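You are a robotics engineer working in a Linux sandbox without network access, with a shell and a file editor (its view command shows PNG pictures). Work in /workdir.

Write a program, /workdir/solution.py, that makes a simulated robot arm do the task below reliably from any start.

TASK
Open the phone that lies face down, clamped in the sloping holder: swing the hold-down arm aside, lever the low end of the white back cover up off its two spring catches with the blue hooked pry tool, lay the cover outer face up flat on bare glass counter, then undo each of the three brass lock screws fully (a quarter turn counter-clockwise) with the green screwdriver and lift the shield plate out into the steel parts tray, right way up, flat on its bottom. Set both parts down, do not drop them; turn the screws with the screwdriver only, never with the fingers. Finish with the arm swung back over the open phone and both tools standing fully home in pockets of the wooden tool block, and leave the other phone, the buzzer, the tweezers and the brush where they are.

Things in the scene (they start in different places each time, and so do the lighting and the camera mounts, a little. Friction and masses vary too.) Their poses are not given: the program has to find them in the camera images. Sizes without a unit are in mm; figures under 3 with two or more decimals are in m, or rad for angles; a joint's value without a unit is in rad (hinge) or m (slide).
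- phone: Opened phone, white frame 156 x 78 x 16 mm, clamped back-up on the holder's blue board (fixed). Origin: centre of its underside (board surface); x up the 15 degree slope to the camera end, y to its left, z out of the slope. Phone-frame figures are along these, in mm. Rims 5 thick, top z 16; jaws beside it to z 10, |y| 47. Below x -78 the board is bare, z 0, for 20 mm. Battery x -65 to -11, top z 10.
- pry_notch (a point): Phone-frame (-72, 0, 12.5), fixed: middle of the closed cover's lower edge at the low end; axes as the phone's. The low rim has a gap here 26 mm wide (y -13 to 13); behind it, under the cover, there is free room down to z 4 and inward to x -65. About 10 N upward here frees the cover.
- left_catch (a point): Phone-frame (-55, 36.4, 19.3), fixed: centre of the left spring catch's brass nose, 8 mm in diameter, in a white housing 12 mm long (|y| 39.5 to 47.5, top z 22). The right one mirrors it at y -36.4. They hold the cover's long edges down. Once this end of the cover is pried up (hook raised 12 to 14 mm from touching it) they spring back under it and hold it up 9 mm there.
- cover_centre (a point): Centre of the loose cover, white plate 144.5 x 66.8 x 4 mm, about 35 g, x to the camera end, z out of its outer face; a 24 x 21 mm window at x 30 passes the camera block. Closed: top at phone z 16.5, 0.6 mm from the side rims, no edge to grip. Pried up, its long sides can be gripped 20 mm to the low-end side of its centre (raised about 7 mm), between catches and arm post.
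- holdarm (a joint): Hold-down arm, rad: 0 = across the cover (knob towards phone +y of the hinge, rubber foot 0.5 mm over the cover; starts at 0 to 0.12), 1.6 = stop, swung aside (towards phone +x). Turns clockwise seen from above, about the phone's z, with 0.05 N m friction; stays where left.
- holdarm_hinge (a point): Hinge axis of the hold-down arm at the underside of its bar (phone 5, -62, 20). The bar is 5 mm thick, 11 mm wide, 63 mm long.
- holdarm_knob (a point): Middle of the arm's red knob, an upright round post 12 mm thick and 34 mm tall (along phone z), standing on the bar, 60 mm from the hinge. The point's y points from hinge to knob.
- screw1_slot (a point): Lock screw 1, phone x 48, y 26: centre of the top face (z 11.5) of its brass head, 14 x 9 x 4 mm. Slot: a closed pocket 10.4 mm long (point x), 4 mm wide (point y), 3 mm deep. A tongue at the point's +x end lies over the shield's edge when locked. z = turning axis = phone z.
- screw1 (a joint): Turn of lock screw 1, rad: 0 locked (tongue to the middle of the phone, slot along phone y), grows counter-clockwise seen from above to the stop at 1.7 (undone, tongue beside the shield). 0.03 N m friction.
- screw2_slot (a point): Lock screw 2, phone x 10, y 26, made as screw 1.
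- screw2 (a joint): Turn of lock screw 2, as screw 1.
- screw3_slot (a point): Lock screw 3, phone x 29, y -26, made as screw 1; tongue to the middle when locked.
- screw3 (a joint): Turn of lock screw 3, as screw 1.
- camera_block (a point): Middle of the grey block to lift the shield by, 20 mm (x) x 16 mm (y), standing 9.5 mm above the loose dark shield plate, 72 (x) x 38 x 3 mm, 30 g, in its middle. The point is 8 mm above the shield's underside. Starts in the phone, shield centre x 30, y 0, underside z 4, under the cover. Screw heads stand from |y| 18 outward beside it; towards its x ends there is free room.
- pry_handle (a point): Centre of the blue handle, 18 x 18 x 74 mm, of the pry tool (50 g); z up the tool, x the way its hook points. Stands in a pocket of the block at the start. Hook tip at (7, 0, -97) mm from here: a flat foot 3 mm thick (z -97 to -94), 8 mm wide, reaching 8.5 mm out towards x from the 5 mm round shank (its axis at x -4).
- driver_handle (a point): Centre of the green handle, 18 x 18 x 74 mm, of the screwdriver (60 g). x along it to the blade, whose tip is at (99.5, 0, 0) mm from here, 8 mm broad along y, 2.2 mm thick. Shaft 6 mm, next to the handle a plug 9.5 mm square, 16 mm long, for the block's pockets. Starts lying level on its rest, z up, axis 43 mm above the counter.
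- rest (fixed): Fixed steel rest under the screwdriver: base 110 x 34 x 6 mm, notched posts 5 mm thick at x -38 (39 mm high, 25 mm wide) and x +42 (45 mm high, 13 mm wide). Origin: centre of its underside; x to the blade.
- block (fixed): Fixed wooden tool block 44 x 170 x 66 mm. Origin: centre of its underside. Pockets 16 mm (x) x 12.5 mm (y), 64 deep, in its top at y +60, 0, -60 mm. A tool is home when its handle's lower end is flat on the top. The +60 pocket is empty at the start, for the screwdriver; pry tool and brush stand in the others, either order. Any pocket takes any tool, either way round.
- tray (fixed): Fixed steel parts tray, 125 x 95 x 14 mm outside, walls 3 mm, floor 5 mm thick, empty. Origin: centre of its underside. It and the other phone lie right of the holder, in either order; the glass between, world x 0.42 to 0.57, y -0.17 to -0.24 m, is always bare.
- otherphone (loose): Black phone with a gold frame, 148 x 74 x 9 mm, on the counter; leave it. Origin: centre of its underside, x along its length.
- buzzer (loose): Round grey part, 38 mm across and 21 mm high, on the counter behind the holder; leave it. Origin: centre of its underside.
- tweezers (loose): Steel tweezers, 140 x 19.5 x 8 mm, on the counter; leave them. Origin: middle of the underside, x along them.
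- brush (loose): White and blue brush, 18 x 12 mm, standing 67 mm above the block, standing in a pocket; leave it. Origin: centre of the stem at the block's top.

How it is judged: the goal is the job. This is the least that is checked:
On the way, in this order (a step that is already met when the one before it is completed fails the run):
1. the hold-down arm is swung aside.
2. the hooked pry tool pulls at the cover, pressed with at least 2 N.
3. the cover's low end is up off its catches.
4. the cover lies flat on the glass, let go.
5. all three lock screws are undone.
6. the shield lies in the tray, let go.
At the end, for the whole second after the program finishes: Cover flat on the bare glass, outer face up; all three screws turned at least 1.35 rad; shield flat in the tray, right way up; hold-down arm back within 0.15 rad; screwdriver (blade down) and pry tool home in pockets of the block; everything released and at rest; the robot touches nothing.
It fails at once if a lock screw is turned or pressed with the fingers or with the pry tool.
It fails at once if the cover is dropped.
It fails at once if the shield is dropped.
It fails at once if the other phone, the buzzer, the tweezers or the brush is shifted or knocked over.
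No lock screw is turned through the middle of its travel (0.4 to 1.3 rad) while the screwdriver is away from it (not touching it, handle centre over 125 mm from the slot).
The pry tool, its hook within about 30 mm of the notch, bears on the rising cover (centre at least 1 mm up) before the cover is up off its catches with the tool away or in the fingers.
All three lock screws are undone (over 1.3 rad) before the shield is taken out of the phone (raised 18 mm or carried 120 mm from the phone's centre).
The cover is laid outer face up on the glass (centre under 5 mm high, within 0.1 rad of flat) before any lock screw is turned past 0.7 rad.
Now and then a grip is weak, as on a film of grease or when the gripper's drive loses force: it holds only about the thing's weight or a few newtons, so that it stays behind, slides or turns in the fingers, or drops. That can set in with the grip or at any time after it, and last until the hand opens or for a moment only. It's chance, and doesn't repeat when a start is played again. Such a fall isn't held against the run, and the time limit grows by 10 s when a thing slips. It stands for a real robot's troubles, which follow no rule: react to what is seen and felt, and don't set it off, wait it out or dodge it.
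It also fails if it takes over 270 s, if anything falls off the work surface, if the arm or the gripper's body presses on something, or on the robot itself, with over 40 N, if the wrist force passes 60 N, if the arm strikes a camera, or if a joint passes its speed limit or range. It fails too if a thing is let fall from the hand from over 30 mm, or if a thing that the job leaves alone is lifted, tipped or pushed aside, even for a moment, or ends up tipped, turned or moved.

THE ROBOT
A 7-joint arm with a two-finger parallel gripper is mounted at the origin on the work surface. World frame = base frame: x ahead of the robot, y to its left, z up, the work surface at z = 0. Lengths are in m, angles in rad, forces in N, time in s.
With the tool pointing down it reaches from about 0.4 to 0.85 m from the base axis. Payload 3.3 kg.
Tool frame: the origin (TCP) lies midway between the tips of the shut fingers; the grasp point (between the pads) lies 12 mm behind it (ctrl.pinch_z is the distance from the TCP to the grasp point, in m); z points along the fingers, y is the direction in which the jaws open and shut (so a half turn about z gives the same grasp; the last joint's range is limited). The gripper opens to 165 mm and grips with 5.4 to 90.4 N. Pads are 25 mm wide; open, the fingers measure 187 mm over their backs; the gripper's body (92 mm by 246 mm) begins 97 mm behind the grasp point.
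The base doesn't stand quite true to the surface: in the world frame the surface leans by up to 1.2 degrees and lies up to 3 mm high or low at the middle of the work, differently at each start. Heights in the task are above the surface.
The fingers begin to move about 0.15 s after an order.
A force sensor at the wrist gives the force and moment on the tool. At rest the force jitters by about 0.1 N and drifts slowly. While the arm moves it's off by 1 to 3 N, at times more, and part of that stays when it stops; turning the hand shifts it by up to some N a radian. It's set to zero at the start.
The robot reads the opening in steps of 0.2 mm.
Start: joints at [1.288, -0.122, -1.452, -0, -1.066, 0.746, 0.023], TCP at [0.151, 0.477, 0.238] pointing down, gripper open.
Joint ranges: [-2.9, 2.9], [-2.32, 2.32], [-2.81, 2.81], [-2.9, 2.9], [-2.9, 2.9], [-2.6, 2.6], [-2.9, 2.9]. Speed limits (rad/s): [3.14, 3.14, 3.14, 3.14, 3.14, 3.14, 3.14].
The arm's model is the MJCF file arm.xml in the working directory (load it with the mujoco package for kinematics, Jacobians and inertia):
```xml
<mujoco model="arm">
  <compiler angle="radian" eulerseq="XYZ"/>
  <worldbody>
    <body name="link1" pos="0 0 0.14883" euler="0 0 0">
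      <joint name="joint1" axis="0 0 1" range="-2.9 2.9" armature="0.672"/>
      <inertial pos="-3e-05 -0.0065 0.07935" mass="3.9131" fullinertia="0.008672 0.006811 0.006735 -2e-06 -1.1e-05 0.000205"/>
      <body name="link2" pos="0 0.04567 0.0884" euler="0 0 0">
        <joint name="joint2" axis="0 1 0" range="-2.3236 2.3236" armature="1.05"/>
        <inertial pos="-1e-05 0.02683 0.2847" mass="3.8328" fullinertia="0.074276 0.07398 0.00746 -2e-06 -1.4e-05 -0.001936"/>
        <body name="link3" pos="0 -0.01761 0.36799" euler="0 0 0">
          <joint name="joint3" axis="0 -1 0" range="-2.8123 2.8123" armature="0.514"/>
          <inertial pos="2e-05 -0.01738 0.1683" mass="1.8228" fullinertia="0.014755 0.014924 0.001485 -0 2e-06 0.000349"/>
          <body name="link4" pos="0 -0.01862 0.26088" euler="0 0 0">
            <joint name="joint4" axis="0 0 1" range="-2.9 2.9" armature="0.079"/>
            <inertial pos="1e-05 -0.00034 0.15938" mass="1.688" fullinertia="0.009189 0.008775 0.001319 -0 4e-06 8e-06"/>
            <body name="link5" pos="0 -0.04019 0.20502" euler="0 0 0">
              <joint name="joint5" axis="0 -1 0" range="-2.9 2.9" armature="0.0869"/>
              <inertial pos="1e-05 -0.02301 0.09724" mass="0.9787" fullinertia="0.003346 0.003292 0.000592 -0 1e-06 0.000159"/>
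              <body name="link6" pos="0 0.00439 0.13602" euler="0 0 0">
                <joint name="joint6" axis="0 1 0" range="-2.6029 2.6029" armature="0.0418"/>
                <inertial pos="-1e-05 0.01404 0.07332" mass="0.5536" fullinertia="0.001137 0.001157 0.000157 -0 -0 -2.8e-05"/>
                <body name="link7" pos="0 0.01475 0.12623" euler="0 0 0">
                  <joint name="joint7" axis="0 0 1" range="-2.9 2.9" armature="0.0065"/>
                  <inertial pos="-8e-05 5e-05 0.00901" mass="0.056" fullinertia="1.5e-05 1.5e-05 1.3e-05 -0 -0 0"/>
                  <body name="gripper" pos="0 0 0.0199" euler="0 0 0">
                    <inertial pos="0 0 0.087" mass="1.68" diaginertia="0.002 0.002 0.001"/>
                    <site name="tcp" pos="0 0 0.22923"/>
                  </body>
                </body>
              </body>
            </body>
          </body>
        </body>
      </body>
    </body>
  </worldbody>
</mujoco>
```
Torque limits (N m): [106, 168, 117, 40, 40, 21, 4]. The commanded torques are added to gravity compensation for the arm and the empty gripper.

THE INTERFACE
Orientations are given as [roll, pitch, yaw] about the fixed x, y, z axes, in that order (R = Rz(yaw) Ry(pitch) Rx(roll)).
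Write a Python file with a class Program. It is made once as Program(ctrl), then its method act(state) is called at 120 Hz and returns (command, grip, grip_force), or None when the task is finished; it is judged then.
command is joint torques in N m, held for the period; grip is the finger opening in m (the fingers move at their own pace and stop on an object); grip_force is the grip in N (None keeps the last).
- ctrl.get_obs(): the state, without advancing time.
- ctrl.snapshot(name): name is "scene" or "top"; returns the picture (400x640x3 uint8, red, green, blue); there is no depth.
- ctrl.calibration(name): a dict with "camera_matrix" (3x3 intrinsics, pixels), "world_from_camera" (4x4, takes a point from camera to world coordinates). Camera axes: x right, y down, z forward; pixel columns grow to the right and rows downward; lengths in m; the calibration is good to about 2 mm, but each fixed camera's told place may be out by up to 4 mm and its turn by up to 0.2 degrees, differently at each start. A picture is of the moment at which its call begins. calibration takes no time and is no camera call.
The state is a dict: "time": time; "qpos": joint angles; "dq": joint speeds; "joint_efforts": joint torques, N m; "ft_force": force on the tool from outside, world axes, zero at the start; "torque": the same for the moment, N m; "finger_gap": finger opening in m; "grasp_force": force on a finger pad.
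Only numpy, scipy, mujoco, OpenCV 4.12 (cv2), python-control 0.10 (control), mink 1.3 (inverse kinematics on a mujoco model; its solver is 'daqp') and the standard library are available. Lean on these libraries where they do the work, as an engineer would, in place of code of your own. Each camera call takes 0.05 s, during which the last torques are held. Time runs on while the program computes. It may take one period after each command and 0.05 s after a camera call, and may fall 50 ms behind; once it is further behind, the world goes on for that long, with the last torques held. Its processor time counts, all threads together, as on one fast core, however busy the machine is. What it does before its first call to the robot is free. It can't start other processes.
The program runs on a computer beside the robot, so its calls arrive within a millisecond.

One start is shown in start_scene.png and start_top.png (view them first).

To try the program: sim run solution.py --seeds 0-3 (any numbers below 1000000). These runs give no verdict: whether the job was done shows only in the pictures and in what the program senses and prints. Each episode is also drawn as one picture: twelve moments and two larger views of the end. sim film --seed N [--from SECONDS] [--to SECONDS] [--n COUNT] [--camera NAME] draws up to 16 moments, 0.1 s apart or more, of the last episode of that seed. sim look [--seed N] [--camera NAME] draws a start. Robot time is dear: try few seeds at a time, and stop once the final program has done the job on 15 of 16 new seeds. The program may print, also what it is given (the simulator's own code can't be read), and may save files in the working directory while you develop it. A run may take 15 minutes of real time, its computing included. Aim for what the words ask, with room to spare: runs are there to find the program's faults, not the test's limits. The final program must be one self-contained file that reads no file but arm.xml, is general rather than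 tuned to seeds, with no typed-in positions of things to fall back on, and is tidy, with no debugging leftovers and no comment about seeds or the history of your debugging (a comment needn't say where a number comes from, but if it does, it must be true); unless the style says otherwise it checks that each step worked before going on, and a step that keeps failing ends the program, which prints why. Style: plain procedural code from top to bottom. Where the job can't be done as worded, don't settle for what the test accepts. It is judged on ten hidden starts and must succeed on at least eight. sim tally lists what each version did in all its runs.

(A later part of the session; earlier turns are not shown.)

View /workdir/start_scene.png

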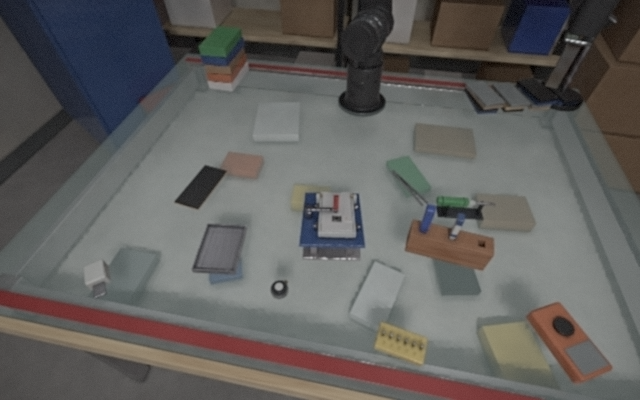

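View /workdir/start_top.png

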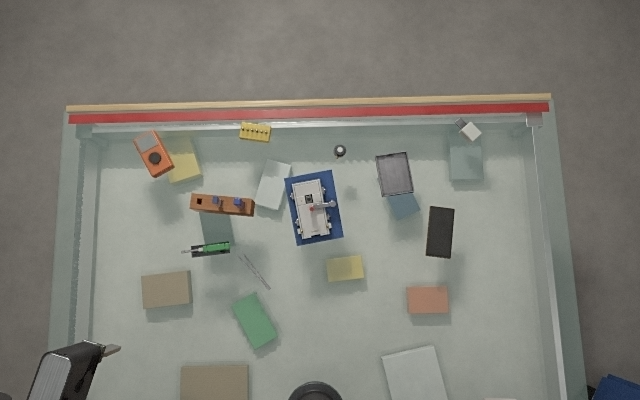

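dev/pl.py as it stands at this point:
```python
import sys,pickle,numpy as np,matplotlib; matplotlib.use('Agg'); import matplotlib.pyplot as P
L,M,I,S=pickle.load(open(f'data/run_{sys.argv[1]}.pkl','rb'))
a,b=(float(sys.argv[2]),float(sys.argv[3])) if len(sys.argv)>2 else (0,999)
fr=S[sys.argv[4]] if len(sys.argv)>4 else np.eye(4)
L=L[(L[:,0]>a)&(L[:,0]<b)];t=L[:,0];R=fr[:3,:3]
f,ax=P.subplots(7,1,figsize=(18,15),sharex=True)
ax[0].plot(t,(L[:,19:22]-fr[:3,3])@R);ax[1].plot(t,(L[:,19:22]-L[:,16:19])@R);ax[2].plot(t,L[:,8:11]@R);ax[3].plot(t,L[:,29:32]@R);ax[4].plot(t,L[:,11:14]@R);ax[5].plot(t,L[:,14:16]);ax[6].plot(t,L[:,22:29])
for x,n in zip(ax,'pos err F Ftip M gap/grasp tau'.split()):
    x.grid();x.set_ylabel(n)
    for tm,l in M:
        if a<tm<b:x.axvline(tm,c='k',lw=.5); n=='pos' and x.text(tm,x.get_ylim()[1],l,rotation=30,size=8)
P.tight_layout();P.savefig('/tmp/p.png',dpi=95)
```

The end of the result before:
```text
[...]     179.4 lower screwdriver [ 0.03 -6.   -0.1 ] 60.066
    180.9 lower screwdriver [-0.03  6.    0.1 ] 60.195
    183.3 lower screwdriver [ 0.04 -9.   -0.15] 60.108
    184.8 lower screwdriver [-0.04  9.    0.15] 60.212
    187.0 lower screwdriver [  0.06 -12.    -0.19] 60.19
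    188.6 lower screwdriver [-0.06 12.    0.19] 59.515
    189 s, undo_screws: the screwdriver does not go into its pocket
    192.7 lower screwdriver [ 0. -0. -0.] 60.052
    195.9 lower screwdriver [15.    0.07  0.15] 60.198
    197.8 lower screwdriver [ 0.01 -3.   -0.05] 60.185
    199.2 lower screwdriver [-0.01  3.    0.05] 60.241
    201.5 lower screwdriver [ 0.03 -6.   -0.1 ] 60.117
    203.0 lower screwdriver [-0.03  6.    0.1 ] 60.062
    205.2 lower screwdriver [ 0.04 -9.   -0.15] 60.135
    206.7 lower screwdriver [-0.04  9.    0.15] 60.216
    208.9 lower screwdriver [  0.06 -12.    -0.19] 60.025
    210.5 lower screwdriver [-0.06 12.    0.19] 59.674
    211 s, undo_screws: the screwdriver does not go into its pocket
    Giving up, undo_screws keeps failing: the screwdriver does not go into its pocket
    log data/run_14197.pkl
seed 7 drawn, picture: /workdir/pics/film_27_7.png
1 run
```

```bash
cd /workdir; sim film --seed 6 --from 101 --to 108.5 --n 6 --camera scene;  sim film --seed 6 --from 110 --to 114 --n 2 --camera top; ls -t pics | head -3
```

View /workdir/pics/film_26_6.png

```text
picture: /workdir/pics/part_2_6.png
picture: /workdir/pics/part_3_6.png
part_3_6.png
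part_2_6.png
film_27_7.png
```

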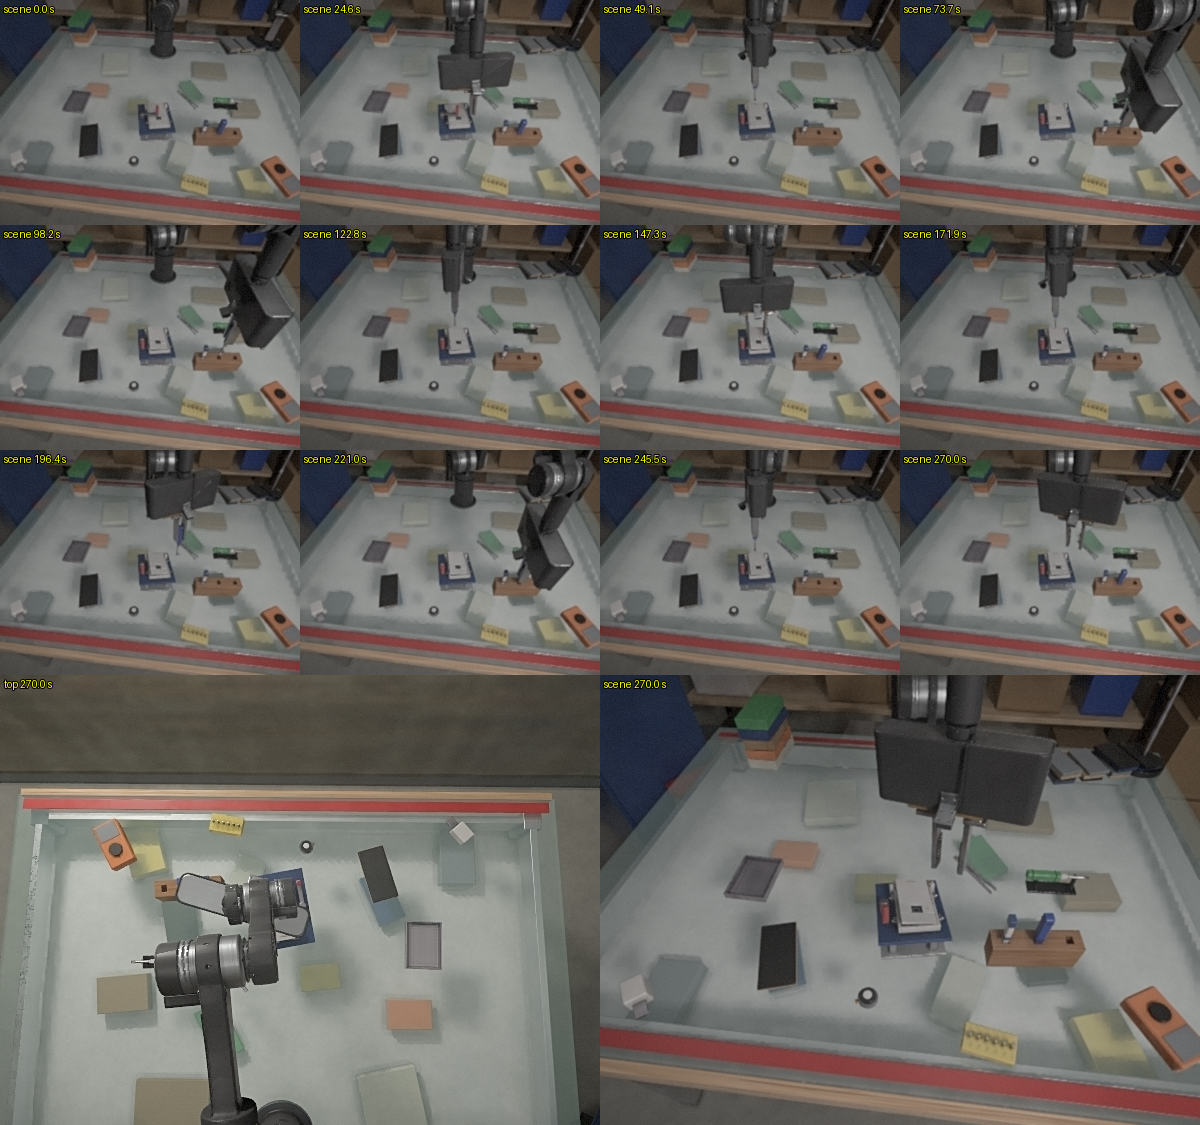

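```bash
cd /workdir; python -c "
import cv2,numpy as np
a=cv2.imread('pics/film_26_6.png');b=cv2.imread('pics/part_3_6.png');c=cv2.imread('pics/part_2_6.png');print(a.shape,b.shape,c.shape)
cv2.imwrite('/tmp/z.png',cv2.resize(a[860:970,860:970]*1.6,None,fx=8,fy=8,interpolation=cv2.INTER_CUBIC).clip(0,255).astype(np.uint8))"; python dev/pl.py 65200 44 51 phone
```

View /tmp/z.png

View /tmp/p.png

```text
(1125, 1200, 3) (450, 1200, 3) (600, 1200, 3)
```

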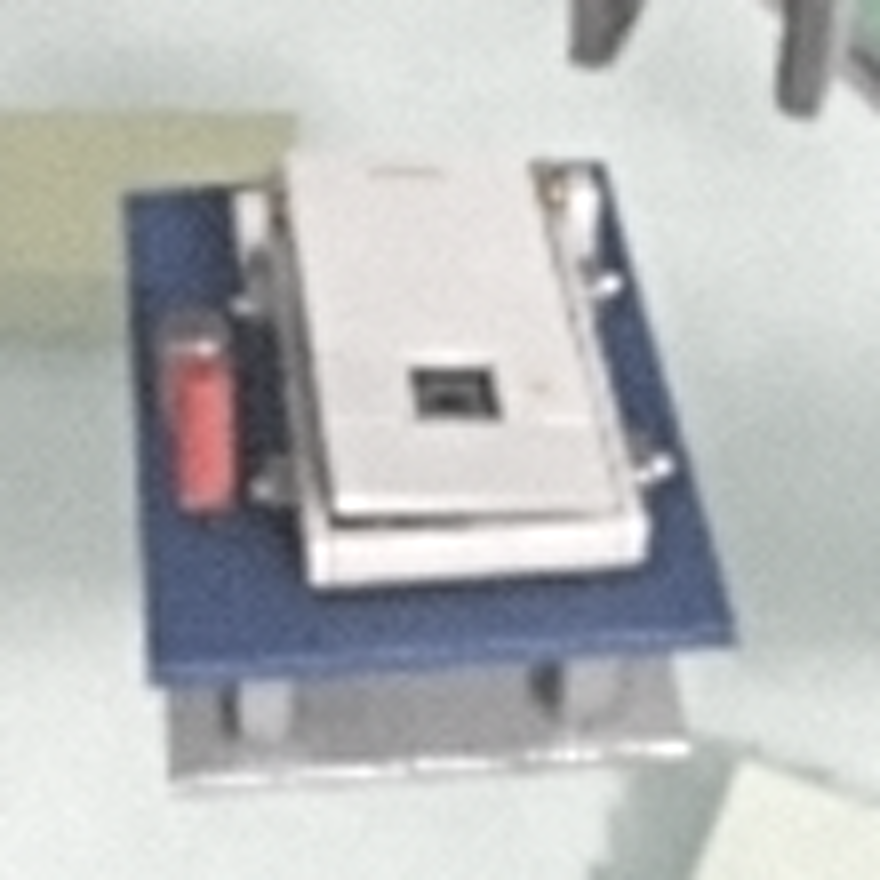

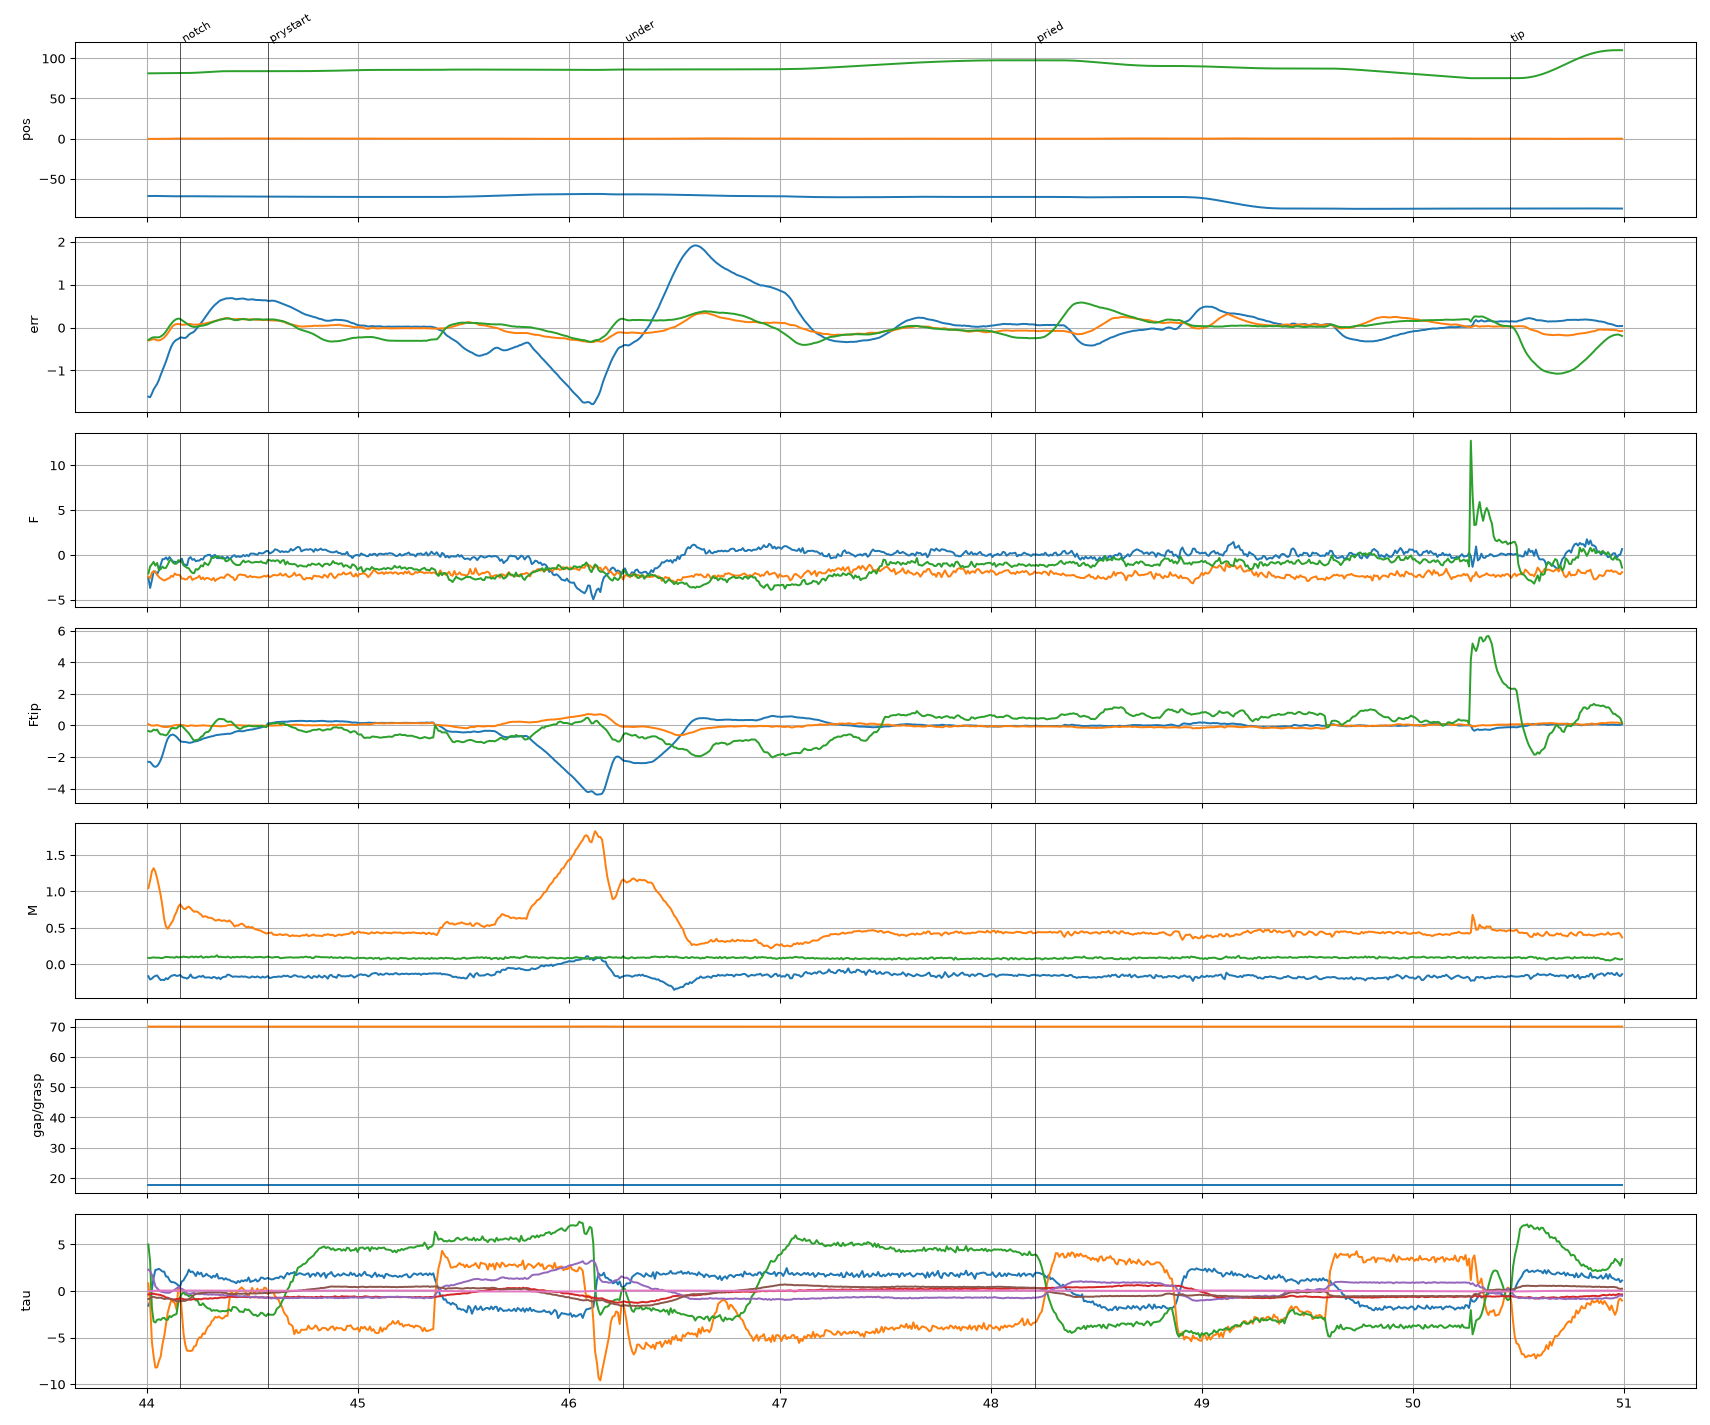

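```bash
cd /workdir; cat > dev/cov.py <<'E'
import mujoco,numpy as np,itertools,multiprocessing as mp
def box(p,s): return f'<geom type="box" pos="{" ".join(str(v/1e3) for v in p)}" size="{" ".join(str(v/2e3) for v in s)}"/>'
def make(mu,pre,k):
    st=''.join(box(*a) for a in [((0,36.5,8),(156,5,16)),((0,-36.5,8),(156,5,16)),((75.5,0,8),(5,68,16)),((-75.5,23.5,8),(5,21,16)),((-75.5,-23.5,8),(5,21,16)),((0,32.5,6.25),(146,3,12.5)),((0,-32.5,6.25),(146,3,12.5)),((30,0,8.25),(20,16,16.5))])
    cv=''.join(box(*a) for a in [((-27.125,0,0),(90.25,66.8,4)),((57.125,0,0),(30.25,66.8,4)),((30,21.95,0),(24,22.9,4)),((30,-21.95,0),(24,22.9,4))])
    ca=''.join(f'<body pos="-.055 {s*.0364} .0193"><joint type="slide" axis="0 {s} 0" range="0 .006" stiffness="{k}" springref="{-pre/k}" damping="2" armature=".01" solreflimit=".004 1"/><geom size=".004" mass=".003" contype="2" conaffinity="0"/></body>' for s in (1,-1))
    return mujoco.MjModel.from_xml_string(f'''<mujoco><option timestep=".001" gravity="-2.54 0 -9.47" cone="elliptic" integrator="implicitfast" impratio="5"/><default><geom friction="{mu}" solref=".005 1" solimp=".95 .99 .001" density="940"/></default><worldbody>{st}{ca}
    <body pos="0 0 .0145"><freejoint/>{cv.replace('<geom','<geom conaffinity="3"')}</body>
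    <body gravcomp="1"><joint type="slide" axis="1 0 0" armature="1" damping="80"/><joint type="slide" axis="0 1 0" armature="1" damping="80"/><joint type="slide" axis="0 0 1" armature="2" damping="150"/>
    <geom type="box" pos=".00025 0 .0015" size=".00675 .004 .0015" mass=".05" contype="2" conaffinity="0"/><geom type="cylinder" pos="-.004 0 .03" size=".0025 .028" mass=".001" contype="2" conaffinity="0"/></body></worldbody></mujoco>''')
def run(a):
    mu,y,dy,T,top=a;m=make(mu,1.0,400);d=mujoco.MjData(m);d.qpos[-3:]=(-.0726,y/1e3,.0085);pk=0
    def go(p1,T):
        nonlocal pk
        p0=g.copy();n=int(T*1000)
        for i in range(n):
            u=i/n;u=u**3*(10-15*u+6*u*u);v=(p0+u*(np.array(p1)/1e3-p0)-g)*1000;g[:]=g+v/1000
            d.qfrc_applied[-3:]=(g-d.qpos[-3:])*(2000,2000,10000)+v*(80,80,150);mujoco.mj_step(m,d);pk=max(pk,-d.qfrc_constraint[-1]) 
    g=d.qpos[-3:].copy();go((-72.6,y,8.5),.2);go((-72.6,y+dy,13),T*.4) if dy else None;go((-72.6,y+dy,top),T);go((-72.6,y+dy,12),.6);go((-87,y,12),.4)
    R=d.xmat[3].reshape(3,3);z=[(d.xpos[3]+R@(-.055,s*.0334,0))[2]*1e3-14.5 for s in (1,-1)]
    return min(z)>6,round(pk,1)
if __name__=='__main__':
    ys=[0,1,2,3,4,6]
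    for mu,dy,T in itertools.product((.3,.5,.8),(0,1),(1.6,.3)):
        r=mp.Pool(4).map(run,[(mu,y,dy,T,22.5) for y in ys]);print(mu,dy,T,r)
E
python dev/cov.py | sed 's/np.True_/ok/g; s/np.False_/ROLL/g; s/np.float64//g'
```

```text
0.3 0 1.6 [(ok, (2.4)), (ok, (2.4)), (ok, (2.4)), (ok, (2.4)), (ok, (2.4)), (ROLL, (2.3))]
0.3 0 0.3 [(ok, (2.8)), (ok, (2.8)), (ok, (2.8)), (ok, (2.8)), (ok, (2.8)), (ROLL, (2.8))]
0.3 1 1.6 [(ok, (2.3)), (ok, (2.3)), (ok, (2.3)), (ok, (2.3)), (ok, (2.3)), (ok, (2.3))]
0.3 1 0.3 [(ok, (3.0)), (ok, (3.0)), (ok, (3.0)), (ok, (3.0)), (ok, (3.0)), (ok, (3.0))]
0.5 0 1.6 [(ok, (3.2)), (ok, (3.2)), (ok, (3.2)), (ok, (3.2)), (ok, (3.2)), (ROLL, (3.1))]
0.5 0 0.3 [(ok, (4.0)), (ok, (4.0)), (ok, (4.0)), (ok, (4.0)), (ok, (4.0)), (ROLL, (3.9))]
0.5 1 1.6 [(ok, (3.2)), (ok, (3.2)), (ok, (3.1)), (ok, (3.1)), (ok, (3.1)), (ok, (3.1))]
0.5 1 0.3 [(ok, (4.3)), (ok, (4.3)), (ok, (4.3)), (ok, (4.3)), (ok, (4.3)), (ok, (4.3))]
0.8 0 1.6 [(ok, (5.1)), (ok, (5.1)), (ok, (5.1)), (ok, (5.1)), (ROLL, (5.1)), (ROLL, (4.9))]
0.8 0 0.3 [(ok, (6.8)), (ok, (6.8)), (ok, (6.8)), (ok, (6.8)), (ok, (6.8)), (ROLL, (6.7))]
0.8 1 1.6 [(ok, (4.6)), (ok, (4.8)), (ok, (4.9)), (ok, (5.0)), (ok, (5.0)), (ok, (5.0))]
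0.8 1 0.3 [(ok, (7.9)), (ok, (8.0)), (ok, (7.9)), (ok, (7.9)), (ok, (8.0)), (ROLL, (7.8))]
```

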